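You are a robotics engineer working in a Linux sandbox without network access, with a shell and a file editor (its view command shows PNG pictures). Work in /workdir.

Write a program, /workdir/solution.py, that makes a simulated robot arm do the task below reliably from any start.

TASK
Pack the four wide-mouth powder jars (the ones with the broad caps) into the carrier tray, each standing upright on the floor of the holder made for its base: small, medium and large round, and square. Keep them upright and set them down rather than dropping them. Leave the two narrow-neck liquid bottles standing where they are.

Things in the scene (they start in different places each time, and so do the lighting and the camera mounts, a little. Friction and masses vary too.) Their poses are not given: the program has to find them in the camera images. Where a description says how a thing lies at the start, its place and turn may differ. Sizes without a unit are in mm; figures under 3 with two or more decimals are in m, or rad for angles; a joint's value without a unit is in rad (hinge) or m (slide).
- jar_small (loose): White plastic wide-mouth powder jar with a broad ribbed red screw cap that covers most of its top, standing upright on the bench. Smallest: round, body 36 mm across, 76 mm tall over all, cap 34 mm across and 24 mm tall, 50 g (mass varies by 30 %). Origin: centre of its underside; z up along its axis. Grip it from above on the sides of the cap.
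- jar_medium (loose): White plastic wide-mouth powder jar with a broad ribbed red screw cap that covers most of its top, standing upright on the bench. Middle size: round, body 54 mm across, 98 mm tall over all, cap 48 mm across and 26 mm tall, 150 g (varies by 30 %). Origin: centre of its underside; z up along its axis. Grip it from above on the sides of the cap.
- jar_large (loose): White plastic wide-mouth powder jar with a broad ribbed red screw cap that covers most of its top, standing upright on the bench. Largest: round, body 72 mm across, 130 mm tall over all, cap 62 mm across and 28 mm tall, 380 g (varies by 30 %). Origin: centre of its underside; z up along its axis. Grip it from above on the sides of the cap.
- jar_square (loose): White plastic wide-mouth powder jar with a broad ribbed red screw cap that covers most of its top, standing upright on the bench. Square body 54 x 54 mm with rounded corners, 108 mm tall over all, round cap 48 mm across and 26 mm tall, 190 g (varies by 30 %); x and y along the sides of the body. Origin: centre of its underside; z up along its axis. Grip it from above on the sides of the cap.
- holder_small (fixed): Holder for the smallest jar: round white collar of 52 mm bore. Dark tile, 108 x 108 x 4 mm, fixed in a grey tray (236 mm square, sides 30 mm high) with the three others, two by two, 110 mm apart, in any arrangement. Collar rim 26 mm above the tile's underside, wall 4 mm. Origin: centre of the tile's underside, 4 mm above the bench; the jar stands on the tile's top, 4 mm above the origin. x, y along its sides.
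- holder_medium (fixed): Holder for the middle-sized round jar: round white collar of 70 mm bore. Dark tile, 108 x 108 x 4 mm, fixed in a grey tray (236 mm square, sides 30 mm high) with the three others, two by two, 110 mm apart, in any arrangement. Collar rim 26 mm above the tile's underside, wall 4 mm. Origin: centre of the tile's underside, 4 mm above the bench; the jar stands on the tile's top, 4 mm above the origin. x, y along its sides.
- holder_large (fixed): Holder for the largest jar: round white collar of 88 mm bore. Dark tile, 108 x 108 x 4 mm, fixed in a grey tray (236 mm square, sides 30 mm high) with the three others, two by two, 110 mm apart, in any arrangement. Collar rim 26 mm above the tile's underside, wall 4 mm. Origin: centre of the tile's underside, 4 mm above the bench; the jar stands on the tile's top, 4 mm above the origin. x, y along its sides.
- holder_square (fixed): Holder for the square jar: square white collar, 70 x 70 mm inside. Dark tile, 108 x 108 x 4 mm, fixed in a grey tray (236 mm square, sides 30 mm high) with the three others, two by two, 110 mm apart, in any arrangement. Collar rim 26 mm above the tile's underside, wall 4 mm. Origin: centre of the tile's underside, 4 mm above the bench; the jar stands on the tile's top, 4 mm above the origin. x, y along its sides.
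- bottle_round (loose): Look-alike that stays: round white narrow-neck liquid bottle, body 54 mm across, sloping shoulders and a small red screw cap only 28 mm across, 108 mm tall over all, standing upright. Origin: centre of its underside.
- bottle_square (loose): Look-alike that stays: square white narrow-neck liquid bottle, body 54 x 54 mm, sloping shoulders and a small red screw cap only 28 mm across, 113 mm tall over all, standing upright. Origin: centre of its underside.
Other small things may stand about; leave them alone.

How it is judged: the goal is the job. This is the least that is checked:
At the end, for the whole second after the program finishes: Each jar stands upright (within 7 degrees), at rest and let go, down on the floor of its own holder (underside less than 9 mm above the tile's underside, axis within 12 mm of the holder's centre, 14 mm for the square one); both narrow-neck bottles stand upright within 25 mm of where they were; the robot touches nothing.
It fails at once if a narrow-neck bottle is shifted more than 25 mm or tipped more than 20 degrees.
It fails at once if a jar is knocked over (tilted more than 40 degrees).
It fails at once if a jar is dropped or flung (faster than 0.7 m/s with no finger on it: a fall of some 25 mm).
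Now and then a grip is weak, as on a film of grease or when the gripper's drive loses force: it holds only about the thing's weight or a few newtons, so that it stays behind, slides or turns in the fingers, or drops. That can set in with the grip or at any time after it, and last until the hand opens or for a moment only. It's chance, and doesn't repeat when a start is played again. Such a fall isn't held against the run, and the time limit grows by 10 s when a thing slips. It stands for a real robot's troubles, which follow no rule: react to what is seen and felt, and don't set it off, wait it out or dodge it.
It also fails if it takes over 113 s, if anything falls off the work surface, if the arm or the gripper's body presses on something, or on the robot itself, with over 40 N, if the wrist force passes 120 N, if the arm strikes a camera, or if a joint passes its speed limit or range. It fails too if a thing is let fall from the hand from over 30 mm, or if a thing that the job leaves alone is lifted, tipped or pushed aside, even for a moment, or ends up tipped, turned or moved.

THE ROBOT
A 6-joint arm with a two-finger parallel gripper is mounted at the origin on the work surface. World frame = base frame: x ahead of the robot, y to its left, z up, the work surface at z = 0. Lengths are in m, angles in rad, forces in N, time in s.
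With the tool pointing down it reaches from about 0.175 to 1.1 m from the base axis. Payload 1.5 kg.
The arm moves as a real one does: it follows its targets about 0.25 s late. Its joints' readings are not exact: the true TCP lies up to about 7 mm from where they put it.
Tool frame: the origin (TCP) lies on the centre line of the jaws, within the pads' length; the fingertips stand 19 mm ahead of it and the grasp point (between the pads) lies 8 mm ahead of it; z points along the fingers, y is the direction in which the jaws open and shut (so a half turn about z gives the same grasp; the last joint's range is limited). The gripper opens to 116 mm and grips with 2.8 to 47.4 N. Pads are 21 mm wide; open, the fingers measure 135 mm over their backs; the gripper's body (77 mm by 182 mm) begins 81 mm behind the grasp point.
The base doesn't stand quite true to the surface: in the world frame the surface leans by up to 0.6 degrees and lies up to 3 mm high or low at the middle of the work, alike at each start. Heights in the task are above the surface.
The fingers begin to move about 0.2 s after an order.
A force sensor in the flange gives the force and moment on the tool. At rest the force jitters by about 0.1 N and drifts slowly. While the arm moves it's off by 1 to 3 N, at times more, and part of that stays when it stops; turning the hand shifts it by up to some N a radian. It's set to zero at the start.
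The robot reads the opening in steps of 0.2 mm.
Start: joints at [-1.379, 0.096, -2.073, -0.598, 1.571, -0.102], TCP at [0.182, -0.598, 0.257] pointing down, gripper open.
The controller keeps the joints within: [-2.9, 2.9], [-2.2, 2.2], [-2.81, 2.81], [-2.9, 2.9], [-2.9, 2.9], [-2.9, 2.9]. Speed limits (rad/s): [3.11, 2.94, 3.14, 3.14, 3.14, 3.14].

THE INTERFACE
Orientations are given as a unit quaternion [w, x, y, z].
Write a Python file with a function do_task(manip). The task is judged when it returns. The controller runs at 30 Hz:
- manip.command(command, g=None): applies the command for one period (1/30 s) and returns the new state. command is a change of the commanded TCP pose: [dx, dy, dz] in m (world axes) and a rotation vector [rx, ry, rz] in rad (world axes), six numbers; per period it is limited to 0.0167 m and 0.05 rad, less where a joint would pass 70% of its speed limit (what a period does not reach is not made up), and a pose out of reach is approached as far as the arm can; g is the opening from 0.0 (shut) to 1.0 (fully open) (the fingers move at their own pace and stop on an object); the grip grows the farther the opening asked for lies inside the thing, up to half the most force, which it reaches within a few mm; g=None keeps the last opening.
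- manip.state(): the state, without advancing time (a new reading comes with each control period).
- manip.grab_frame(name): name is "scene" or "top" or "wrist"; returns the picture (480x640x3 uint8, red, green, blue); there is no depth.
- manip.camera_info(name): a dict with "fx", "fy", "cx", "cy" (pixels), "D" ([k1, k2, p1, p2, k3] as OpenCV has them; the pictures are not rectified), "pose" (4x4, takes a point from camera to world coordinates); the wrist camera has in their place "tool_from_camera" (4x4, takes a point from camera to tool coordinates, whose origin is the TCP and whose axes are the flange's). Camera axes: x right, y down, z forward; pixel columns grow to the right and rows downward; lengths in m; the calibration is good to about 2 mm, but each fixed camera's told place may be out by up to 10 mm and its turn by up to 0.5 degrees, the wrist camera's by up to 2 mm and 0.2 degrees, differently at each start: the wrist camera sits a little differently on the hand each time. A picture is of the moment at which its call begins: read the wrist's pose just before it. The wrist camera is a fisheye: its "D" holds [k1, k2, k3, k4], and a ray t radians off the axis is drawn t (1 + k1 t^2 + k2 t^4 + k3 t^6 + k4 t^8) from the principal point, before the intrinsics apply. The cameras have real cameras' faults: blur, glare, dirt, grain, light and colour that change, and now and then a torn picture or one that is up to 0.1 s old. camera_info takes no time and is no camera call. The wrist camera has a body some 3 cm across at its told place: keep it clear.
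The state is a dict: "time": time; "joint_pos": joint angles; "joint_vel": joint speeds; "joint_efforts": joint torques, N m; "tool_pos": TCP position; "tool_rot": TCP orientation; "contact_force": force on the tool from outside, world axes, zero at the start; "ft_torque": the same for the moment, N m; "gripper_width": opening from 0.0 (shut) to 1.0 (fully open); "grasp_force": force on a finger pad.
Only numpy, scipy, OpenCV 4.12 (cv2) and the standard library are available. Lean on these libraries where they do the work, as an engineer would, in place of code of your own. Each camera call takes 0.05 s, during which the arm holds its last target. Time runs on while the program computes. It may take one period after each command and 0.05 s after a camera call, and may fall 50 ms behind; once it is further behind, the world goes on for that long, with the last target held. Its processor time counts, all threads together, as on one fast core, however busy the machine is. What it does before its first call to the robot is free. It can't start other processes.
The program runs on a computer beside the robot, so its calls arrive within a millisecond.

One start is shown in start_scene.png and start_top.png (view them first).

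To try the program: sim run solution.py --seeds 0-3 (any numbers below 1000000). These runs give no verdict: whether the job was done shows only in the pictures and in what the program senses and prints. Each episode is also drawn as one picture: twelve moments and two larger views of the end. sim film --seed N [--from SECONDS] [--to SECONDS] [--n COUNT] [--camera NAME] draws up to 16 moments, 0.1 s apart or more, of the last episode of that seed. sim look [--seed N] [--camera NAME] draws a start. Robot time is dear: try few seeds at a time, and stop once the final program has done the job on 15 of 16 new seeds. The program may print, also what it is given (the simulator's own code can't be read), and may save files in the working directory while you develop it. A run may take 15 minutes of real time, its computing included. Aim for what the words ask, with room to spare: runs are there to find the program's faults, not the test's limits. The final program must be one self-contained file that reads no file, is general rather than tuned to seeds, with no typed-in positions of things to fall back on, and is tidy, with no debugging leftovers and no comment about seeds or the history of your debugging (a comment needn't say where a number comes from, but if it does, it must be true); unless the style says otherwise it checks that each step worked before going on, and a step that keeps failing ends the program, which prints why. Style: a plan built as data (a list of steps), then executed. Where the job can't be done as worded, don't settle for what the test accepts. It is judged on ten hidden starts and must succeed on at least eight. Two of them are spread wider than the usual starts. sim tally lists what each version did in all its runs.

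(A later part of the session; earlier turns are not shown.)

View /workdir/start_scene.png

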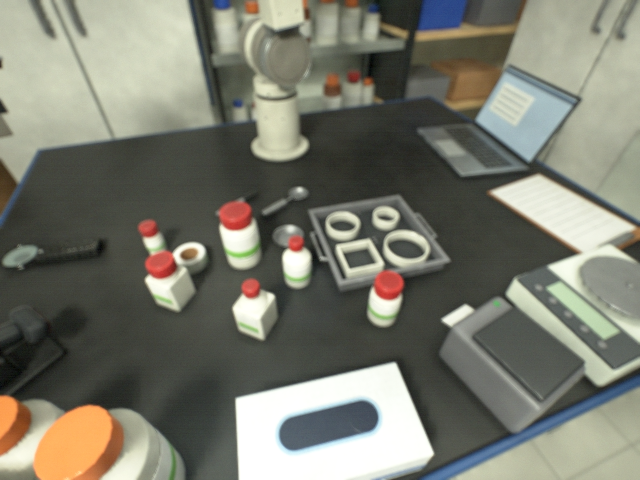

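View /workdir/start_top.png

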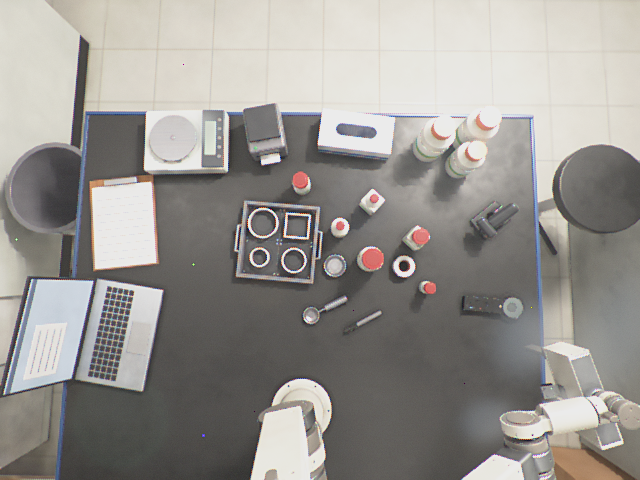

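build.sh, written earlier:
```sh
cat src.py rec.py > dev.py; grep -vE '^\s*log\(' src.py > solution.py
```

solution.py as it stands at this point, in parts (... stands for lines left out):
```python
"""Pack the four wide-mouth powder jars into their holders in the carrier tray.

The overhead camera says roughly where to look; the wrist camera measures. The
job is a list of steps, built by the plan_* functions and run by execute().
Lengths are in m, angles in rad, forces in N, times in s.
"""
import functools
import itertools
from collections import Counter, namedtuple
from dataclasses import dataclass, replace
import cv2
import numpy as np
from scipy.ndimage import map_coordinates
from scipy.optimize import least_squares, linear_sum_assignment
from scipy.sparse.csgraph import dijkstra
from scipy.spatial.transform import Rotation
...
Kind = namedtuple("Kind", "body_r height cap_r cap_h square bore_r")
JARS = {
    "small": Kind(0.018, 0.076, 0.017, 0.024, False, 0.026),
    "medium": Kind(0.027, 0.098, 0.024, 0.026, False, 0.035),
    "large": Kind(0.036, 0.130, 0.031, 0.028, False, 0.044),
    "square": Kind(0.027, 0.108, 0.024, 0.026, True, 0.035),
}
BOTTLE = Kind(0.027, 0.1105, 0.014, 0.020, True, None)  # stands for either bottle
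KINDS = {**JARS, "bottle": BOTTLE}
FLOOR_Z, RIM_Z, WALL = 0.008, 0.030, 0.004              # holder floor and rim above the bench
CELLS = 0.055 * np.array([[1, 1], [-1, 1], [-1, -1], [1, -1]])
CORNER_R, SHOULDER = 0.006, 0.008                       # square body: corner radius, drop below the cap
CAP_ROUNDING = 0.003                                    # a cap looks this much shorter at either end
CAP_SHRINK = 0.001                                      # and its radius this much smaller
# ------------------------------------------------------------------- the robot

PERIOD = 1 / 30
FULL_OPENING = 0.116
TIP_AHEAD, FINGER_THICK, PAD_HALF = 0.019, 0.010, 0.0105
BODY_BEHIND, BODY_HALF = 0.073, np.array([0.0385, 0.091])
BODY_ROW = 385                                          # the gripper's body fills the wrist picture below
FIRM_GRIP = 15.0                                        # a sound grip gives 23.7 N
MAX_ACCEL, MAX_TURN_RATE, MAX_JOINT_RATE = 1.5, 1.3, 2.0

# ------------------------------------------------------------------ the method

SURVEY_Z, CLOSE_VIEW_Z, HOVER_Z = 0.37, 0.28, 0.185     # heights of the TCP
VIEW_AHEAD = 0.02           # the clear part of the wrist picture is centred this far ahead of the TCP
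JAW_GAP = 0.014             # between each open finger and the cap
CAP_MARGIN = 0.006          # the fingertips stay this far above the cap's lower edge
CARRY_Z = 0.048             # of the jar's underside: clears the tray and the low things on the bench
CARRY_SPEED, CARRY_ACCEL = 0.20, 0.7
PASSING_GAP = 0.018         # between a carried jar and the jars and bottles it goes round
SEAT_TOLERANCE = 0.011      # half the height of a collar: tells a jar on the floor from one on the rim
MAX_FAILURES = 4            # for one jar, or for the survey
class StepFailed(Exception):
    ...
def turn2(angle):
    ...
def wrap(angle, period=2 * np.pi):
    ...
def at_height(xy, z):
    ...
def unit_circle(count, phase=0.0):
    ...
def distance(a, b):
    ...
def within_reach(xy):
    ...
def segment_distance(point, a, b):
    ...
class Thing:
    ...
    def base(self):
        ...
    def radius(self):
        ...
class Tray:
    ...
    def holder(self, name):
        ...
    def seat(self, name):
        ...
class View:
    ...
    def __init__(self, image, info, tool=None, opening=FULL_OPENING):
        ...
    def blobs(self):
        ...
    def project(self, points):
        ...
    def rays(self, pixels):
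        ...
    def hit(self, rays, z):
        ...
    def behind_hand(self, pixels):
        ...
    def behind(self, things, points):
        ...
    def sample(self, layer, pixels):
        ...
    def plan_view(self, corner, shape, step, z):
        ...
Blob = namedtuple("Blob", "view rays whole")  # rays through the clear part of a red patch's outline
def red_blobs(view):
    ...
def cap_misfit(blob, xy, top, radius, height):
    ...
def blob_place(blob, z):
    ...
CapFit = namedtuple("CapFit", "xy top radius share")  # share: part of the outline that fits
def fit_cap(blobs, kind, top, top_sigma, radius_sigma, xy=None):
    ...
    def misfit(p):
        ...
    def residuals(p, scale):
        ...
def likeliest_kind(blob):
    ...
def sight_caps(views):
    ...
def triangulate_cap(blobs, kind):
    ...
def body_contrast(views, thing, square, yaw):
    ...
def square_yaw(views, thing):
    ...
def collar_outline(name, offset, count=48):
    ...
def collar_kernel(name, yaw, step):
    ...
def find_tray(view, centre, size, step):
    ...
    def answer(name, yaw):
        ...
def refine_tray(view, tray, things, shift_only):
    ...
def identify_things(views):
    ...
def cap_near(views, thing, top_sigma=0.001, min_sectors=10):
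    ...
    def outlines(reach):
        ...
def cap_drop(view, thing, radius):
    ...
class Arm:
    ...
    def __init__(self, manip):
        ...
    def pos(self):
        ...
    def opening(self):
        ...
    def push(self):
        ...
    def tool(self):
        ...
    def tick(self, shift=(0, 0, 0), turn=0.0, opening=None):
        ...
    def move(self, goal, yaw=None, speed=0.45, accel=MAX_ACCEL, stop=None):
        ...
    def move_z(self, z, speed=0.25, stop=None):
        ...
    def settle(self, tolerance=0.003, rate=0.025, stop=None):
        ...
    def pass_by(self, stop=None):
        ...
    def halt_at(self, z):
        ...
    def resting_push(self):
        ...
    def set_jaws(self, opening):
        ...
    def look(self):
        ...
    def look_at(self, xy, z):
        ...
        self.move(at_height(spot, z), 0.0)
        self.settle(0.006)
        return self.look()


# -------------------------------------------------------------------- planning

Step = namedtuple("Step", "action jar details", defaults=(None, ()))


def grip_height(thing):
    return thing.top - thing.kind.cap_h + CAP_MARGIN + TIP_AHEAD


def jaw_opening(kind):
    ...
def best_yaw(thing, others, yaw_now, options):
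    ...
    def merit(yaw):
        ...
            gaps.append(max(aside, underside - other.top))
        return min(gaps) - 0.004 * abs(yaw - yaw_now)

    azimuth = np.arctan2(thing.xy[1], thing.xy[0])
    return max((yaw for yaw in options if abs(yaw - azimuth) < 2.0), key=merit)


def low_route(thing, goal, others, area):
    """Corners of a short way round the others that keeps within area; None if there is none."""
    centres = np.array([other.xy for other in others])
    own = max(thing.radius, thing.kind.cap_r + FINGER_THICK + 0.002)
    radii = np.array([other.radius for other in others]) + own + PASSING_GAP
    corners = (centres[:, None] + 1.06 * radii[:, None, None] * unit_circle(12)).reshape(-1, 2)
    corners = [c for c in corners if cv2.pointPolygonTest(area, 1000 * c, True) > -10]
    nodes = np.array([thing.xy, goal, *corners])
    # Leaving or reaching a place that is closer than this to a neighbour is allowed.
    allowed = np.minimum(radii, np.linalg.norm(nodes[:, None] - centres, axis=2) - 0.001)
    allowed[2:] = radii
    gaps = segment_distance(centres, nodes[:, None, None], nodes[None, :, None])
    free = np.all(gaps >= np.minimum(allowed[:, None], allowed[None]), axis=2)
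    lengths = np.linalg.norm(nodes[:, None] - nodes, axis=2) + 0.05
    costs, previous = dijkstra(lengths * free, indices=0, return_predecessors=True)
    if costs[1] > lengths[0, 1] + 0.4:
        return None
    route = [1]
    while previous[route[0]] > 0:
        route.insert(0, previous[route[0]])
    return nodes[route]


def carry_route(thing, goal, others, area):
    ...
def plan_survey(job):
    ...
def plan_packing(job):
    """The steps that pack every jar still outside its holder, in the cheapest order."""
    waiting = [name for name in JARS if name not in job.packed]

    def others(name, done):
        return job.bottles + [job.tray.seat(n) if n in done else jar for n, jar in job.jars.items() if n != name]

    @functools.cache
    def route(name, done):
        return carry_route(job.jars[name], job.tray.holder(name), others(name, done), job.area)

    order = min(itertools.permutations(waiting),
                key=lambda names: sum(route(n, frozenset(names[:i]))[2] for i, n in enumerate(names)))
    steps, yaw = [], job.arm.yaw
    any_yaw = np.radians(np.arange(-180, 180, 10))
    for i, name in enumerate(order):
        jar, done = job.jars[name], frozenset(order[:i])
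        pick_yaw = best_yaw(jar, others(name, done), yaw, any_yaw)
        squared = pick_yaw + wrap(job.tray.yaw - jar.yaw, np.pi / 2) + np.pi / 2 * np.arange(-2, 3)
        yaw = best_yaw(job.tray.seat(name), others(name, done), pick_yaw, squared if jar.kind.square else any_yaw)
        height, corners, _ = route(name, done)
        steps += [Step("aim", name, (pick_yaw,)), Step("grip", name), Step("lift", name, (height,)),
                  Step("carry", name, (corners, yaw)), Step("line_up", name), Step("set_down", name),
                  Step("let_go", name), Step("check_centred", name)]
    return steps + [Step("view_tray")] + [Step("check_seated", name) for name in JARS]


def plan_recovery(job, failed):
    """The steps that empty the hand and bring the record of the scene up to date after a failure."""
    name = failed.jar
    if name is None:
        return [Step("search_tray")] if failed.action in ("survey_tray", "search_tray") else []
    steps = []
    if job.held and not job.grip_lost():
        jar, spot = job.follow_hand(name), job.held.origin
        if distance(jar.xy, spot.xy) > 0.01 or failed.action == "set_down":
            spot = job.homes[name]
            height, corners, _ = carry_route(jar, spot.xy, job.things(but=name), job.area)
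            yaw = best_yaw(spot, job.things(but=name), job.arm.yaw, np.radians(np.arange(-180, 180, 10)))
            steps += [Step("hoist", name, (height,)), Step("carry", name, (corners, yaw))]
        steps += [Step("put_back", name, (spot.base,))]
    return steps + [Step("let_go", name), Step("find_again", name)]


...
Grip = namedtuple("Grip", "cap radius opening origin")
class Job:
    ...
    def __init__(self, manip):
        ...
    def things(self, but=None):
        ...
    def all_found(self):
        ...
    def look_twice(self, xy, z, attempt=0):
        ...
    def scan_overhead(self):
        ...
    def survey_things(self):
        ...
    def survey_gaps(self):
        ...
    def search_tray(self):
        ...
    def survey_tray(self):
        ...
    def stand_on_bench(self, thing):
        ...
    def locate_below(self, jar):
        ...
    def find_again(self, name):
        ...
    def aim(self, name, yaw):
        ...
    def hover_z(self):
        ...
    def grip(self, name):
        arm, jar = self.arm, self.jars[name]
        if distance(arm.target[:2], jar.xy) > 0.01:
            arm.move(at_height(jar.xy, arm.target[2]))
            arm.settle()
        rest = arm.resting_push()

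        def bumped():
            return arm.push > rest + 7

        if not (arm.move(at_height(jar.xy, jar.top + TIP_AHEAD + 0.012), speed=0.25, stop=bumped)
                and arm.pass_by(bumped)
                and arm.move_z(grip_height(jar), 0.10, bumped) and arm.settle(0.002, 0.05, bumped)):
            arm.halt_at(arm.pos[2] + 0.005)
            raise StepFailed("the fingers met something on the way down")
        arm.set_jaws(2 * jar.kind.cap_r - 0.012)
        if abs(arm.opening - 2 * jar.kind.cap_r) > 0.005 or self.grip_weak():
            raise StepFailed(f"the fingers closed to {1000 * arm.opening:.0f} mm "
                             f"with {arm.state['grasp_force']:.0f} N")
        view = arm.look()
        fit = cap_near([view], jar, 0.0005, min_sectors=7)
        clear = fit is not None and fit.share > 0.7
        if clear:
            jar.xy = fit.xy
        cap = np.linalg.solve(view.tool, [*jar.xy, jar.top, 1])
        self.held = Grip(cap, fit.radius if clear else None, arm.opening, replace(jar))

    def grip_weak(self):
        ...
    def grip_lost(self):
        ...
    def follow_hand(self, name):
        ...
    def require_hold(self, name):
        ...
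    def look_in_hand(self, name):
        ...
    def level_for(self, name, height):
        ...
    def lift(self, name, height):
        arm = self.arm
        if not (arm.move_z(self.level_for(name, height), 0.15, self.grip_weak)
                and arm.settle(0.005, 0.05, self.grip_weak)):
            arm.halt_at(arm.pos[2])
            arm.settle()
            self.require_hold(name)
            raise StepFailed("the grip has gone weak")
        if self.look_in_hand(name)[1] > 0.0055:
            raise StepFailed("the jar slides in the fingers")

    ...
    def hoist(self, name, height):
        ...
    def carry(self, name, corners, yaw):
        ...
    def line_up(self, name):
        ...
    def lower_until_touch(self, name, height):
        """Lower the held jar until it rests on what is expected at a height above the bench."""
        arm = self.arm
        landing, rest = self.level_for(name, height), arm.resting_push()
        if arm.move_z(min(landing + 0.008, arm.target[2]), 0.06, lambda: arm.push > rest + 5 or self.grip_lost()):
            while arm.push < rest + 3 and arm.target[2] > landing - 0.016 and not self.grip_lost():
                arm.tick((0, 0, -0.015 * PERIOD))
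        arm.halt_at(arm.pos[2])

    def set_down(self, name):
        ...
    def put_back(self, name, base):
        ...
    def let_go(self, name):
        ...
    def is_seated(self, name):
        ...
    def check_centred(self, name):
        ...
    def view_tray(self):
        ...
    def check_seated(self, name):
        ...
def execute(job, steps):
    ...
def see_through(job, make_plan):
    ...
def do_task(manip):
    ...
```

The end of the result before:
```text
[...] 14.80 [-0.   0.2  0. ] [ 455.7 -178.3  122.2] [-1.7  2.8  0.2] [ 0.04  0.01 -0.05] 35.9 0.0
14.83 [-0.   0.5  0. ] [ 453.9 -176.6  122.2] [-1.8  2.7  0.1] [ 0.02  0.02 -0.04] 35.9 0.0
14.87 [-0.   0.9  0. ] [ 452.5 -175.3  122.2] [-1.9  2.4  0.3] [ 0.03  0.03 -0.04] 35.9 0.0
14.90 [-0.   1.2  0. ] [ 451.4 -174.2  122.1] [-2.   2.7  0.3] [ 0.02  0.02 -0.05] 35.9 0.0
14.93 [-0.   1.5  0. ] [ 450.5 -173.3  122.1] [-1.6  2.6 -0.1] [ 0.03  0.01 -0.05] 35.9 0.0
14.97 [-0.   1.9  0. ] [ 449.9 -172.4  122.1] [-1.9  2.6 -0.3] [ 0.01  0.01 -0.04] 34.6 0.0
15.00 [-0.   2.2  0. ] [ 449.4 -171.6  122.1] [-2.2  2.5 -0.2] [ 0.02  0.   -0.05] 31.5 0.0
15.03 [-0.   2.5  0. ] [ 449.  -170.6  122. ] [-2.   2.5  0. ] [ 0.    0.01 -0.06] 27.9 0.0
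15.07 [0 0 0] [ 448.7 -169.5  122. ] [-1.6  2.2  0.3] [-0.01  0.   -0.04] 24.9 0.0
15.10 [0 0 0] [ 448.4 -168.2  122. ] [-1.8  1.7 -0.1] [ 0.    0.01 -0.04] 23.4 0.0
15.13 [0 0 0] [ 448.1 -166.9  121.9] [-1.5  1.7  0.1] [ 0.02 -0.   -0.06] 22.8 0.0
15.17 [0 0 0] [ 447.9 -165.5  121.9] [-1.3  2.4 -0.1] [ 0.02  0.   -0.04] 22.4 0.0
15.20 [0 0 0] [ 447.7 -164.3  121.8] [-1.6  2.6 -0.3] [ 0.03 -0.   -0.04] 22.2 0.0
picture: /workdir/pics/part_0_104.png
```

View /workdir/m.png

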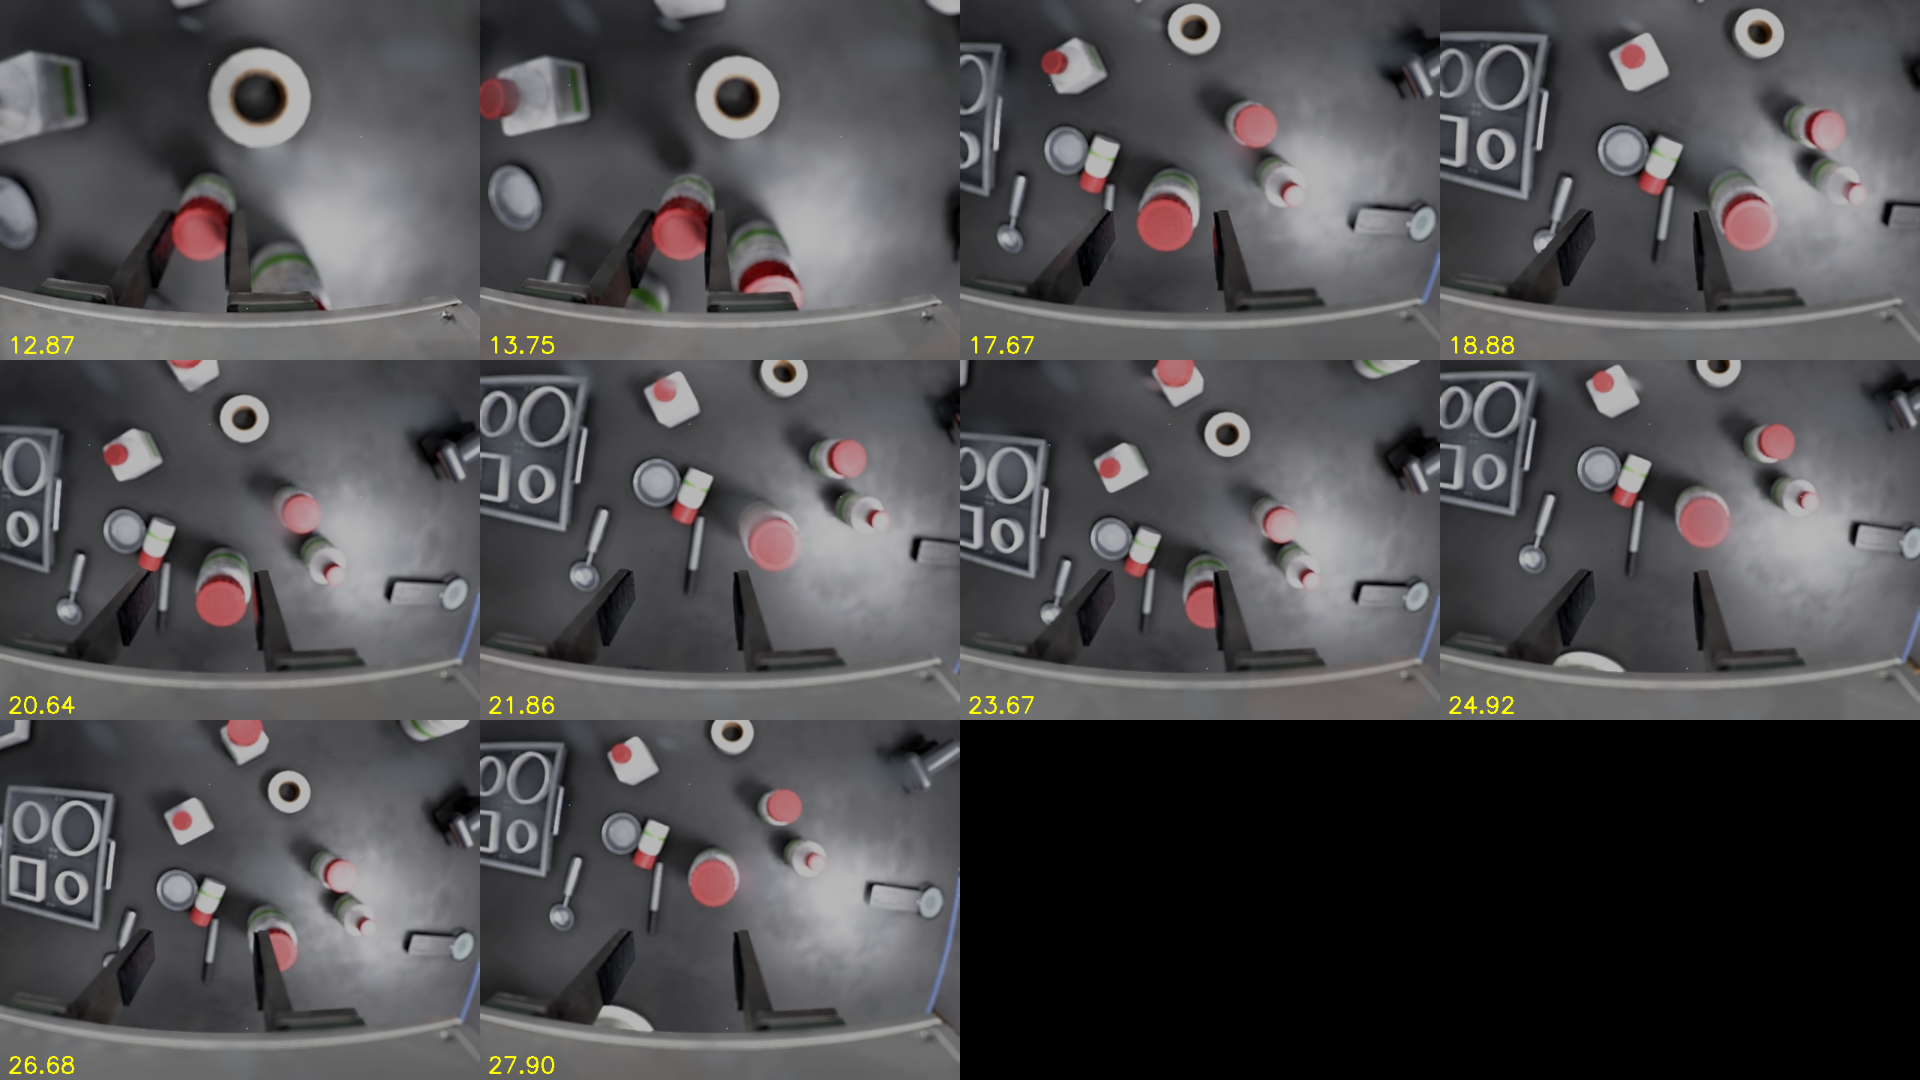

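```bash
cd /workdir; python3 - <<'E'
s=open('src.py').read()
def rep(x,y):
    global s
    assert s.count(x)==1,(s.count(x),x)
    s=s.replace(x,y)
rep('''            arm.halt_at(arm.pos[2])
            arm.settle()
''','''            arm.settle()
''')
rep("FIRM_GRIP = 15.0 ","FIRM_GRIP = 21.0 ")
rep('''Step = namedtuple("Step", "action jar details", defaults=(None, ()))
''','''Step = namedtuple("Step", "action jar details", defaults=(None, ()))  # action: a method of Job
ANY_YAW = np.radians(np.arange(-180, 180, 10))
''')
rep('''def low_route''','''def release_yaws(jar, tray, grip_yaw):
    """The yaws at which a jar gripped at grip_yaw may be set down: a square one lines up with the tray."""
    if not jar.kind.square:
        return ANY_YAW
    return grip_yaw + wrap(tray.yaw - jar.yaw, np.pi / 2) + np.pi / 2 * np.arange(-2, 3)


def low_route''')
rep("    any_yaw = np.radians(np.arange(-180, 180, 10))\n","")
rep("yaw, any_yaw)","yaw, ANY_YAW)")
rep("        squared = pick_yaw + wrap(job.tray.yaw - jar.yaw, np.pi / 2) + np.pi / 2 * np.arange(-2, 3)\n","")
rep("squared if jar.kind.square else any_yaw)","release_yaws(jar, job.tray, pick_yaw))")
rep("job.arm.yaw, np.radians(np.arange(-180, 180, 10)))","job.arm.yaw, release_yaws(jar, job.tray, job.arm.yaw))")
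rep("job is a list of steps, built by the plan_* functions and run by execute().","job is a list of steps, built by the plan_* functions and run by execute(). Every\nstep checks its outcome; after a failure the hand is emptied, the jar is found\nagain and the rest is planned anew. A jar that has fallen over ends the program.")
open('src.py','w').write(s)
b=open('injB.py').read(); b=b[b.index('_c=Job.carry'):].replace('(1,3)','(2,4)').replace('n[0]==20','n[0]==17').replace('n[0]==29','n[0]==26')
open('injB.py','w').write(s+b)
E
sh build.sh; sim run injB.py --seeds 104 > o5.txt; sim run injB.py --seeds 107 >> o5.txt; grep -E "^seed|peaks|failed|Giving|All four|>> (aim|carry)|seat " o5.txt | cut -c1-150; cat solution.py
```

```text
seed 104: ran (41.92 s, 0.7 s of it while the program computed)
  peaks (forces smoothed over 0.04 s; joint_speed as a share of its limit): {'wrist_N': 17.49, 'joint_speed': 0.36}
    >> aim small (0.3490658503988659,) 8.2
    >> carry small (array([[ 0.4466, -0.1703],
    seat small [ 0.0016 -0.0001] 0.0
    >> aim medium (0.3490658503988659,) 21.33
    >> carry medium (array([[ 0.4588, -0.0855],
    27.9 s: carry (medium) failed: the jar has left the fingers
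    31.6 s: find_again (medium) failed: it is not seen standing near where it was last; it may have fallen over
    34.5 s: find_again (medium) failed: it is not seen standing near where it was last; it may have fallen over
    37.5 s: find_again (medium) failed: it is not seen standing near where it was last; it may have fallen over
    40.5 s: find_again (medium) failed: it is not seen standing near where it was last; it may have fallen over
    Giving up: find_again (medium) keeps failing.
seed 104 drawn, picture: /workdir/pics/film_32_104.png
seed 107: ran (42.28 s, 0.77 s of it while the program computed)
  peaks (forces smoothed over 0.04 s; joint_speed as a share of its limit): {'wrist_N': 9.22, 'joint_speed': 0.28}
    >> aim large (0.0,) 8.02
    >> carry large (array([[ 0.4017, -0.027 ],
    seat large [-0.0004 -0.0003] 0.0
    >> aim small (0.0,) 20.88
    >> carry small (array([[ 0.4166, -0.027 ],
    27.8 s: carry (small) failed: the jar has left the fingers
    31.8 s: find_again (small) failed: it is not seen standing near where it was last; it may have fallen over
    34.8 s: find_again (small) failed: it is not seen standing near where it was last; it may have fallen over
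    37.9 s: find_again (small) failed: it is not seen standing near where it was last; it may have fallen over
    40.8 s: find_again (small) failed: it is not seen standing near where it was last; it may have fallen over
    Giving up: find_again (small) keeps failing.
seed 107 drawn, picture: /workdir/pics/film_33_107.png
"""Pack the four wide-mouth powder jars into their holders in the carrier tray.

The overhead camera says roughly where to look; the wrist camera measures. The
job is a list of steps, built by the plan_* functions and run by execute(). Every
step checks its outcome; after a failure the hand is emptied, the jar is found
again and the rest is planned anew. A jar that has fallen over ends the program.
Lengths are in m, angles in rad, forces in N, times in s.
"""
import functools
import itertools
from collections import Counter, namedtuple
from dataclasses import dataclass, replace

import cv2
import numpy as np
from scipy.ndimage import map_coordinates
from scipy.optimize import least_squares, linear_sum_assignment
from scipy.sparse.csgraph import dijkstra
from scipy.spatial.transform import Rotation

cv2.setNumThreads(1)

# ------------------------------------------------------------------ the things

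Kind = namedtuple("Kind", "body_r height cap_r cap_h square bore_r")
JARS = {
    "small": Kind(0.018, 0.076, 0.017, 0.024, False, 0.026),
    "medium": Kind(0.027, 0.098, 0.024, 0.026, False, 0.035),
    "large": Kind(0.036, 0.130, 0.031, 0.028, False, 0.044),
    "square": Kind(0.027, 0.108, 0.024, 0.026, True, 0.035),
}
BOTTLE = Kind(0.027, 0.1105, 0.014, 0.020, True, None)  # stands for either bottle
KINDS = {**JARS, "bottle": BOTTLE}
FLOOR_Z, RIM_Z, WALL = 0.008, 0.030, 0.004              # holder floor and rim above the bench
CELLS = 0.055 * np.array([[1, 1], [-1, 1], [-1, -1], [1, -1]])
CORNER_R, SHOULDER = 0.006, 0.008                       # square body: corner radius, drop below the cap
CAP_ROUNDING = 0.003                                    # a cap looks this much shorter at either end
CAP_SHRINK = 0.001                                      # and its radius this much smaller

# ------------------------------------------------------------------- the robot

PERIOD = 1 / 30
FULL_OPENING = 0.116
TIP_AHEAD, FINGER_THICK, PAD_HALF = 0.019, 0.010, 0.0105
BODY_BEHIND, BODY_HALF = 0.073, np.array([0.0385, 0.091])
BODY_ROW = 385                                          # the gripper's body fills the wrist picture below
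FIRM_GRIP = 21.0                                        # a sound grip gives 23.7 N
MAX_ACCEL, MAX_TURN_RATE, MAX_JOINT_RATE = 1.5, 1.3, 2.0

# ------------------------------------------------------------------ the method

SURVEY_Z, CLOSE_VIEW_Z, HOVER_Z = 0.37, 0.28, 0.185     # heights of the TCP
VIEW_AHEAD = 0.02           # the clear part of the wrist picture is centred this far ahead of the TCP
JAW_GAP = 0.014             # between each open finger and the cap
CAP_MARGIN = 0.006          # the fingertips stay this far above the cap's lower edge
CARRY_Z = 0.048             # of the jar's underside: clears the tray and the low things on the bench
CARRY_SPEED, CARRY_ACCEL = 0.20, 0.7
PASSING_GAP = 0.018         # between a carried jar and the jars and bottles it goes round
SEAT_TOLERANCE = 0.011      # half the height of a collar: tells a jar on the floor from one on the rim
MAX_FAILURES = 4            # for one jar, or for the survey


class StepFailed(Exception):
    """A step's check did not pass."""


def turn2(angle):
    c, s = np.cos(angle), np.sin(angle)
    return np.array([[c, -s], [s, c]])


def wrap(angle, period=2 * np.pi):
    return (angle + period / 2) % period - period / 2


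def at_height(xy, z):
    xy = np.asarray(xy, float)
    return np.concatenate([xy, np.full(xy.shape[:-1] + (1,), z)], axis=-1)


def unit_circle(count, phase=0.0):
    angles = np.linspace(0, 2 * np.pi, count, endpoint=False) + phase
    return np.stack([np.cos(angles), np.sin(angles)], 1)


def distance(a, b):
    return np.linalg.norm(np.subtract(a, b))


def within_reach(xy):
    return 0.2 < np.linalg.norm(xy) < 0.95 and xy[0] > 0


def segment_distance(point, a, b):
    """Distance from point to the segments a-b (all broadcast against each other)."""
    ab = b - a
    t = np.sum((point - a) * ab, -1) / np.maximum(np.sum(ab * ab, -1), 1e-12)
    return np.linalg.norm(a + np.clip(t, 0, 1)[..., None] * ab - point, axis=-1)


@dataclass
class Thing:
    """A jar or bottle standing upright; top is the height of its cap's top."""
    kind: Kind
    xy: np.ndarray
    top: float
    yaw: float = 0.0

    @property
    def base(self):
        return self.top - self.kind.height

    @property
    def radius(self):
        return self.kind.body_r * (1.35 if self.kind.square else 1.0)


@dataclass
class Tray:
    """names[i] is the jar that belongs in CELLS[i]; bench is the height of the bench under it."""
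    xy: np.ndarray
    yaw: float
    names: tuple
    bench: float = 0.0

    def holder(self, name):
        return self.xy + turn2(self.yaw) @ CELLS[self.names.index(name)]

    def seat(self, name):
        """The jar as it should stand in its holder."""
        return Thing(JARS[name], self.holder(name), self.bench + FLOOR_Z + JARS[name].height, self.yaw)


# ---------------------------------------------------------------------- vision

class View:
    """A picture together with the geometry of the camera that took it."""

    def __init__(self, image, info, tool=None, opening=FULL_OPENING):
        self.tool, self.opening = tool, opening
        self.K = np.array([[info["fx"], 0, info["cx"]], [0, info["fy"], info["cy"]], [0, 0, 1.0]])
        self.D = np.asarray(info["D"], float)
        self.fisheye = tool is not None
        pose = tool @ info["tool_from_camera"] if self.fisheye else np.asarray(info["pose"])
        self.R, self.origin = pose[:3, :3], pose[:3, 3]
        self.rgb = cv2.GaussianBlur(image.astype(np.float32), (0, 0), 1.0 if self.fisheye else 0.7)
        self.grey = cv2.cvtColor(self.rgb, cv2.COLOR_RGB2GRAY)
        self.red = self.rgb[..., 0] - self.rgb[..., 1]

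    @functools.cached_property
    def blobs(self):
        return red_blobs(self)

    def project(self, points):
        local = ((np.reshape(points, (-1, 3)) - self.origin) @ self.R)[None]
        model = cv2.fisheye if self.fisheye else cv2
        pixels = model.projectPoints(local, np.zeros(3), np.zeros(3), self.K, self.D)[0]
        return pixels.reshape(np.shape(points)[:-1] + (2,))

    def rays(self, pixels):
        model = cv2.fisheye if self.fisheye else cv2
        flat = model.undistortPoints(np.asarray(pixels, float).reshape(-1, 1, 2), self.K, self.D)
        return at_height(flat.reshape(-1, 2), 1.0) @ self.R.T

    def hit(self, rays, z):
        """Where rays meet the level plane at height z."""
        return self.origin[:2] + rays[:, :2] * ((z - self.origin[2]) / rays[:, 2:])

    def behind_hand(self, pixels):
        """Which pixels show the gripper, or lie beyond the picture's edge."""
        hidden = np.any((pixels < 3) | (pixels > (636, BODY_ROW if self.fisheye else 476)), axis=1)
        if self.fisheye:
            rays = self.rays(pixels) @ self.tool[:3, :3]
            eye = (self.origin - self.tool[:3, 3]) @ self.tool[:3, :3]
            for x in (PAD_HALF + 0.003, 0, -PAD_HALF - 0.003):
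                _, y, z = (eye + rays * (x - eye[0]) / np.minimum(rays[:, :1], -1e-6)).T
                off_finger = np.abs(np.abs(y) - (self.opening + FINGER_THICK) / 2) - FINGER_THICK / 2
                hidden |= (z < TIP_AHEAD + 0.003) & (off_finger < 0.004)
        return hidden

    def behind(self, things, points):
        """Which points are hidden by the hand or by one of the things."""
        hidden = self.behind_hand(self.project(points))
        for thing in things:
            upper, lower = (self.hit(points - self.origin, z) for z in (thing.top, max(thing.base, RIM_Z)))
            hidden |= segment_distance(thing.xy, upper, lower) < thing.kind.body_r + 0.004
        return hidden

    def sample(self, layer, pixels):
        """Values of a picture layer at pixels; NaN outside the picture."""
        return map_coordinates(layer, [pixels[..., 1], pixels[..., 0]], order=1, cval=np.nan)

    def plan_view(self, corner, shape, step, z):
        """The grey picture redrawn on a level grid: [i, j] shows corner + step * (i, j)."""
        sparse = 8
        i, j = ((np.arange(n // sparse) + 0.5) * sparse - 0.5 for n in shape)
        grid = corner + step * np.stack(np.meshgrid(i, j, indexing="ij"), -1)
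        pixels = cv2.resize(self.project(at_height(grid, z)).astype(np.float32), shape[::-1])
        return cv2.remap(self.grey, pixels, None, cv2.INTER_LINEAR, borderMode=cv2.BORDER_REPLICATE)


Blob = namedtuple("Blob", "view rays whole")  # rays through the clear part of a red patch's outline


def red_blobs(view):
    """Outlines of the red (not orange or brown) patches in a picture."""
    red = view.red - np.median(view.red[::8, ::8])
    mask = cv2.morphologyEx((red > 20).astype(np.uint8), cv2.MORPH_OPEN, np.ones((3, 3), np.uint8))
    count, labels, stats, _ = cv2.connectedComponentsWithStats(mask)
    blobs = []
    for label in range(1, count):
        x, y, w, h, area = stats[label]
        if area < (250 if view.fisheye else 30):
            continue
        x0, y0 = max(x - 4, 0), max(y - 4, 0)
        box = np.s_[y0:y + h + 4, x0:x + w + 4]
        inside = labels[box] == label
        r, g, b = np.median(view.rgb[box][inside], axis=0)
        if g - b > 0.4 * (r - g):
            continue
        patch = red[box] * cv2.dilate(inside.astype(np.uint8), np.ones((7, 7), np.uint8))
        fine = cv2.resize(patch, None, fx=3, fy=3) > 0.5 * np.median(red[box][inside])
        contours, _ = cv2.findContours(fine.astype(np.uint8), cv2.RETR_EXTERNAL, cv2.CHAIN_APPROX_NONE)
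        outline = max(contours, key=cv2.contourArea)[:, 0]
        outline = (outline[::max(1, len(outline) // 60)] + 0.5) / 3 - 0.5 + (x0, y0)
        clear = ~view.behind_hand(outline)
        if clear.sum() >= 15:
            blobs.append(Blob(view, view.rays(outline[clear]), clear.mean() > 0.8))
    return blobs


def cap_misfit(blob, xy, top, radius, height):
    """How far each outline ray passes outside an upright cylinder (zero on its silhouette)."""
    upper = blob.view.hit(blob.rays, top - CAP_ROUNDING)
    lower = blob.view.hit(blob.rays, top - height + CAP_ROUNDING)
    return segment_distance(xy, upper, lower) - radius


def blob_place(blob, z):
    """Centre, half width and half length of a blob laid on the plane at height z."""
    (x, y), sides, _ = cv2.minAreaRect((1000 * blob.view.hit(blob.rays, z)).astype(np.float32))
    return np.array([x, y]) / 1000, min(sides) / 2000, max(sides) / 2000


CapFit = namedtuple("CapFit", "xy top radius share")  # share: part of the outline that fits


def fit_cap(blobs, kind, top, top_sigma, radius_sigma, xy=None):
    """Fit an upright cap to its outlines, with priors on its height and radius."""
    radius = kind.cap_r - CAP_SHRINK
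    if xy is None:
        xy = np.mean([blob_place(b, top - kind.cap_h / 2)[0] for b in blobs], axis=0)

    def misfit(p):
        return np.concatenate([cap_misfit(b, p[:2], p[2], p[3], kind.cap_h) for b in blobs])

    def residuals(p, scale):
        gaps = misfit(p) / scale
        priors = [(p[2] - top) / top_sigma, (p[3] - radius) / radius_sigma]
        return np.concatenate([0.4 * np.sign(gaps) * np.sqrt(np.log1p(gaps ** 2)), priors])

    p = [*xy, top, radius]
    for scale in (0.003, 0.0007):
        p = least_squares(residuals, p, args=(scale,), x_scale=0.001, ftol=1e-4, max_nfev=20).x
    return CapFit(p[:2], p[2], p[3], np.mean(np.abs(misfit(p)) < 0.0015))


def likeliest_kind(blob):
    """The kind whose cap would look this large, and where it would then stand."""
    places = [(kind, *blob_place(blob, kind.height - kind.cap_h / 3)) for kind in KINDS.values()]
    kind, xy, radius, length = min(places, key=lambda p: abs(np.log(p[2] / p[0].cap_r + 1e-9)))
    return (kind, xy) if 0.75 < radius / kind.cap_r < 1.25 and length < 2 * radius else (None, xy)


def sight_caps(views):
    """Cap-sized blobs grouped by the place they show, as (place, likeliest kind, blobs)."""
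    groups = []
    for blob in itertools.chain.from_iterable(view.blobs for view in views):
        kind, xy = likeliest_kind(blob)
        if kind is None or not blob.whole or not within_reach(xy):
            continue
        group = min(groups, key=lambda g: distance(g[0], xy), default=None)
        if group is None or distance(group[0], xy) > 0.045:
            groups.append((xy, kind, [blob]))
        else:
            group[2].append(blob)
    return groups


def triangulate_cap(blobs, kind):
    """Place, height and radius of a cap from its clean outlines; None without two views apart."""
    blobs = [b for b in blobs if fit_cap([b], kind, kind.height, 0.001, 0.01).share > 0.8]
    origins = np.array([b.view.origin for b in blobs])
    if len(blobs) < 2 or np.linalg.norm(np.ptp(origins, axis=0)) < 0.08:
        return None
    fit = fit_cap(blobs, kind, kind.height, 0.05, 0.02)
    return fit if fit.share > 0.4 else None


def body_contrast(views, thing, square, yaw):
    """Mean step in brightness across the silhouette the jar's body would have."""
< truncated lines 330-713 >
...orners, yaw))]
        steps += [Step("put_back", name, (spot.base,))]
    return steps + [Step("let_go", name), Step("find_again", name)]


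# ----------------------------------------------------------------------- steps

# cap: the middle of the cap's top in tool coordinates; radius: as seen in the hand, None if glare hid it;
# origin: the jar as it stood when gripped
Grip = namedtuple("Grip", "cap radius opening origin")


class Job:
    """What is known about the scene, and one method for each kind of step."""

    def __init__(self, manip):
        self.arm = Arm(manip)
        self.sightings, self.views = [], []
        self.jars, self.bottles, self.homes, self.packed = {}, [], {}, set()
        self.tray = self.area = self.held = None
        self.cap_bias = 0.0
        self.failures = Counter()

    def things(self, but=None):
        return [jar for name, jar in self.jars.items() if name != but] + self.bottles

    def all_found(self):
        return len(self.jars) == len(JARS) and len(self.bottles) >= 2

    def look_twice(self, xy, z, attempt=0):
        """Two views of a place from either side, along another line at each attempt."""
        aside = turn2(0.7 * attempt) @ (0, 0.06)
        return [self.arm.look_at(xy + side * aside, z) for side in (-1, 1)]

    # Finding things

    def scan_overhead(self):
        manip = self.arm.manip
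        view = View(np.median([manip.grab_frame("top") for _ in range(3)], axis=0), manip.camera_info("top"))
        self.sightings = [xy for xy, _, _ in sight_caps([view])]
        self.tray = find_tray(view, (0.5, 0), (0.9, 1.5), 0.003)
        if not self.sightings:
            raise StepFailed("there are no red caps in the overhead picture")

    def survey_things(self):
        low, high = np.min(self.sightings, axis=0), np.max(self.sightings, axis=0)
        spread = np.maximum((high - low) / 2 - (0.07, 0.10), (0.04, 0.07)) + 0.07 * self.failures[None]
        for corner in ((-1, -1), (1, -1), (1, 1), (-1, 1)):
            self.views.append(self.arm.look_at((low + high) / 2 + spread * corner, SURVEY_Z))
        self.jars, self.bottles = identify_things(self.views)

    def survey_gaps(self):
        """Look more closely at any cap that was glimpsed but not pinned down."""
        visited = []
        for xy in [xy for xy, _, _ in sight_caps(self.views)] + self.sightings:
            known = visited + [thing.xy for thing in self.things()]
            if not self.all_found() and all(distance(xy, other) > 0.05 for other in known):
                visited.append(xy)
                self.views += self.look_twice(xy, SURVEY_Z, self.failures[None])
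                self.jars, self.bottles = identify_things(self.views)
        if not self.all_found():
            raise StepFailed(f"found only the jars {list(self.jars)} and {len(self.bottles)} bottles")

    def search_tray(self):
        """Sweep the wrist camera round the arm's reach, for when the overhead camera has not shown the tray."""
        for azimuth in (0.6, 0.2, -0.2, -0.6):
            spot = turn2(azimuth + 0.1 * (self.failures[None] - 1)) @ (0.55, 0)
            self.tray = find_tray(self.arm.look_at(spot, SURVEY_Z), spot, (0.6, 0.7), 0.003)
            if self.tray:
                return
        raise StepFailed("the tray is nowhere to be seen")

    def survey_tray(self):
        if self.tray is None:
            raise StepFailed("the tray has not been sighted")
        view = self.arm.look_at(self.tray.xy, CLOSE_VIEW_Z)
        tray = find_tray(view, self.tray.xy, (0.36, 0.36), 0.002)
        if tray is None:
            raise StepFailed("the four holders are not clear in the wrist picture")
        tray, edges = refine_tray(view, tray, self.things(), shift_only=False)
        # Triangulated caps come out too high; the tray's known size gives the truer height.
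        self.cap_bias = np.mean([thing.base for thing in self.things()]) - tray.bench
        if edges < 70 or abs(self.cap_bias) > 0.016:
            raise StepFailed("the holders' rims do not fit the wrist picture")
        self.tray = tray
        for thing in self.things():
            thing.top -= self.cap_bias
            self.stand_on_bench(thing)
        self.homes = {name: replace(jar) for name, jar in self.jars.items()}
        # Jars are carried only among the things, over the tray, or a little nearer the robot.
        places = np.array([*(t.xy for t in self.things()), *(tray.xy + 1.2 * CELLS @ turn2(tray.yaw).T)])
        self.area = cv2.convexHull(1000 * np.float32([*places, *(0.85 * places)]))

    def stand_on_bench(self, thing):
        """Draw a measured height most of the way to the bench's, which leans only a little."""
        thing.top += 0.7 * (self.tray.bench - thing.base)

    def locate_below(self, jar):
        """Measure where the jar under the hovering hand stands, stepping aside if glare hides its cap."""
        arm, spot = self.arm, self.arm.target
        for aside in ((0, 0), (-0.05, 0.03), (-0.05, -0.03)):
            arm.move(spot + at_height(turn2(arm.yaw) @ aside, 0))
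            arm.settle(0.005)
            view = arm.look()
            fit = cap_near([view], jar)
            if fit:
                jar.xy = fit.xy
                return view
        raise StepFailed("the cap is not where it should be")

    def find_again(self, name):
        jar, attempt = self.jars[name], self.failures[name] - 1
        self.packed.discard(name)
        views = self.look_twice(jar.xy, CLOSE_VIEW_Z + 0.03 * attempt, attempt)
        fits = [triangulate_cap(blobs, jar.kind) for _, _, blobs in sight_caps(views)]
        fits = [fit._replace(top=fit.top - self.cap_bias) for fit in fits if fit]
        fits = [fit for fit in fits if abs(fit.radius + CAP_SHRINK - jar.kind.cap_r) < 0.002
                and -0.012 < fit.top - jar.kind.height - self.tray.bench < RIM_Z + 0.012
                and all(distance(fit.xy, other.xy) > 0.03 for other in self.things(but=name))]
        if not fits:
            raise StepFailed("it is not seen standing near where it was last; it may have fallen over")
        jar.xy, jar.top = min(fits, key=lambda fit: distance(fit.xy, jar.xy))[:2]
        if jar.kind.square:
            jar.yaw = square_yaw(views, jar)[0]
        if self.is_seated(name):
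            self.packed.add(name)
        elif abs(jar.base - self.tray.bench) < 0.008:
            self.stand_on_bench(jar)

    # Picking up

    def aim(self, name, yaw):
        arm, jar = self.arm, self.jars[name]
        arm.tick(opening=jaw_opening(jar.kind))
        arm.move(at_height(jar.xy, self.hover_z()), yaw)
        view = self.locate_below(jar)
        if jar.kind.square:
            seen, lead = square_yaw([view], jar)
            if lead > 5:
                jar.yaw = seen - wrap(seen - jar.yaw, np.pi / 2) / 2

    def hover_z(self):
        return max(HOVER_Z, max(thing.top for thing in self.things()) + TIP_AHEAD + 0.025)

    def grip(self, name):
        arm, jar = self.arm, self.jars[name]
        if distance(arm.target[:2], jar.xy) > 0.01:
            arm.move(at_height(jar.xy, arm.target[2]))
            arm.settle()
        rest = arm.resting_push()

        def bumped():
            return arm.push > rest + 7

        if not (arm.move(at_height(jar.xy, jar.top + TIP_AHEAD + 0.012), speed=0.25, stop=bumped)
                and arm.pass_by(bumped)
                and arm.move_z(grip_height(jar), 0.10, bumped) and arm.settle(0.002, 0.05, bumped)):
            arm.halt_at(arm.pos[2] + 0.005)
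            raise StepFailed("the fingers met something on the way down")
        arm.set_jaws(2 * jar.kind.cap_r - 0.012)
        if abs(arm.opening - 2 * jar.kind.cap_r) > 0.005 or self.grip_weak():
            raise StepFailed(f"the fingers closed to {1000 * arm.opening:.0f} mm "
                             f"with {arm.state['grasp_force']:.0f} N")
        view = arm.look()
        fit = cap_near([view], jar, 0.0005, min_sectors=7)
        clear = fit is not None and fit.share > 0.7
        if clear:
            jar.xy = fit.xy
        cap = np.linalg.solve(view.tool, [*jar.xy, jar.top, 1])
        self.held = Grip(cap, fit.radius if clear else None, arm.opening, replace(jar))

    def grip_weak(self):
        return self.arm.state["grasp_force"] < FIRM_GRIP

    def grip_lost(self):
        return self.arm.opening < self.held.opening - 0.004

    def follow_hand(self, name):
        """Move the record of the held jar to where the hand has taken it."""
        jar = self.jars[name]
        cap = self.arm.tool() @ self.held.cap
        jar.xy, jar.top = cap[:2], cap[2]
        return jar

    def require_hold(self, name):
        self.follow_hand(name)
        if self.grip_lost():
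            raise StepFailed("the jar has left the fingers")

    def look_in_hand(self, name):
        """Look at the held jar and record any slide; returns the view and the slide."""
        self.require_hold(name)
        view = self.arm.look()
        slide = cap_drop(view, self.jars[name], self.held.radius) if self.held.radius else 0.0
        if abs(slide) > 0.003:
            self.held.cap[2] += slide
            self.follow_hand(name)
        return view, slide

    def level_for(self, name, height):
        """The TCP height that puts the held jar's underside at a height above the bench."""
        return self.arm.pos[2] + self.tray.bench + height - self.follow_hand(name).base

    def lift(self, name, height):
        arm = self.arm
        if not (arm.move_z(self.level_for(name, height), 0.15, self.grip_weak)
                and arm.settle(0.005, 0.05, self.grip_weak)):
            arm.settle()
            self.require_hold(name)
            raise StepFailed("the grip has gone weak")
        if self.look_in_hand(name)[1] > 0.0055:
            raise StepFailed("the jar slides in the fingers")

    # Carrying and setting down

    def hoist(self, name, height):
        """Bring the held jar to a height, however firm the grip."""
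        self.arm.move_z(self.level_for(name, height), 0.15, self.grip_lost)
        self.arm.settle(0.005, 0.05, self.grip_lost)
        self.require_hold(name)

    def carry(self, name, corners, yaw):
        arm, jar = self.arm, self.jars[name]
        if jar.kind.square:
            yaw += wrap(self.tray.yaw - (jar.yaw + yaw - arm.yaw), np.pi / 2)
            jar.yaw = self.tray.yaw
        offset = turn2(yaw) @ (self.held.cap[:2] * (1, -1))
        travelled = np.cumsum(np.linalg.norm(np.diff([arm.target[:2], *corners], axis=0), axis=1)) + 1e-6
        for corner, turn in zip(corners, arm.yaw + (yaw - arm.yaw) * travelled / travelled[-1]):
            if arm.move(at_height(corner - offset, arm.target[2]), turn, CARRY_SPEED, CARRY_ACCEL, self.grip_lost):
                arm.settle(0.015, np.inf, self.grip_lost)
            self.require_hold(name)

    def line_up(self, name):
        """Centre the held jar just above its holder, seeing both in one picture."""
        arm, jar = self.arm, self.jars[name]
        arm.pass_by()
        if self.level_for(name, CARRY_Z) < arm.target[2] - 0.02:
            self.hoist(name, CARRY_Z)
        arm.settle()
        view, _ = self.look_in_hand(name)
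        tray, edges = refine_tray(view, self.tray, self.things(), shift_only=True)
        if edges < 25 or distance(tray.holder(name), self.tray.holder(name)) > 0.008:
            tray = self.tray
        arm.move(at_height(arm.pos[:2] + tray.holder(name) - jar.xy, arm.target[2]), speed=0.05)
        arm.settle(0.0015)
        self.require_hold(name)

    def lower_until_touch(self, name, height):
        """Lower the held jar until it rests on what is expected at a height above the bench."""
        arm = self.arm
        landing, rest = self.level_for(name, height), arm.resting_push()
        if arm.move_z(min(landing + 0.008, arm.target[2]), 0.06, lambda: arm.push > rest + 5 or self.grip_lost()):
            while arm.push < rest + 3 and arm.target[2] > landing - 0.016 and not self.grip_lost():
                arm.tick((0, 0, -0.015 * PERIOD))
        arm.halt_at(arm.pos[2])

    def set_down(self, name):
        self.lower_until_touch(name, FLOOR_Z)
        self.look_in_hand(name)
        above = self.jars[name].top - self.tray.seat(name).top
        if above > SEAT_TOLERANCE:
            raise StepFailed(f"the jar came to rest {1000 * above:.0f} mm above the holder's floor")

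    def put_back(self, name, base):
        self.arm.settle()
        self.look_in_hand(name)
        self.lower_until_touch(name, base - self.tray.bench)
        self.require_hold(name)

    def let_go(self, name):
        arm, kind = self.arm, self.jars[name].kind
        self.held = None
        arm.set_jaws(jaw_opening(kind))
        if arm.opening < 2 * kind.cap_r + JAW_GAP:
            raise StepFailed("the fingers did not open")
        arm.move_z(arm.target[2] + 0.025, 0.12)
        arm.move_z(max(self.hover_z(), arm.target[2]))
        arm.pass_by()

    # Checking the result

    def is_seated(self, name):
        jar, seat = self.jars[name], self.tray.seat(name)
        return distance(jar.xy, seat.xy) < 0.010 and abs(jar.top - seat.top) < SEAT_TOLERANCE

    def check_centred(self, name):
        self.jars[name] = self.tray.seat(name)
        self.locate_below(self.jars[name])
        if not self.is_seated(name):
            raise StepFailed("the jar is not centred in its holder")
        self.packed.add(name)

    def view_tray(self):
        self.views = self.look_twice(self.tray.xy, CLOSE_VIEW_Z + 0.04, sum(self.failures.values()))

    def check_seated(self, name):
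        jar = self.jars[name]
        fit = cap_near(self.views, jar, 0.02)
        if fit:
            jar.xy, jar.top = fit.xy, fit.top - self.cap_bias
        if not (fit and self.is_seated(name)):
            raise StepFailed("the jar is not seen standing on its holder's floor")


def execute(job, steps):
    """Run steps in turn; returns the first one that fails, or None."""
    for step in steps:
        try:
            getattr(job, step.action)(*([step.jar] if step.jar else []), *step.details)
        except StepFailed as why:
            print(f"{job.arm.state['time']:.1f} s: {step.action} ({step.jar or 'scene'}) failed: {why}")
            return step
    return None


def see_through(job, make_plan):
    """Execute a plan, recovering and planning anew after each failure; returns whether it got done."""
    failed = execute(job, make_plan(job))
    while failed:
        job.failures[failed.jar] += 1
        if job.failures[failed.jar] > MAX_FAILURES:
            print(f"Giving up: {failed.action} ({failed.jar or 'scene'}) keeps failing.")
            return False
        failed = execute(job, plan_recovery(job, failed)) or execute(job, make_plan(job))
    return True


def do_task(manip):
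    job = Job(manip)
    if see_through(job, plan_survey) and see_through(job, plan_packing):
        print("All four jars stand in their holders.")
```

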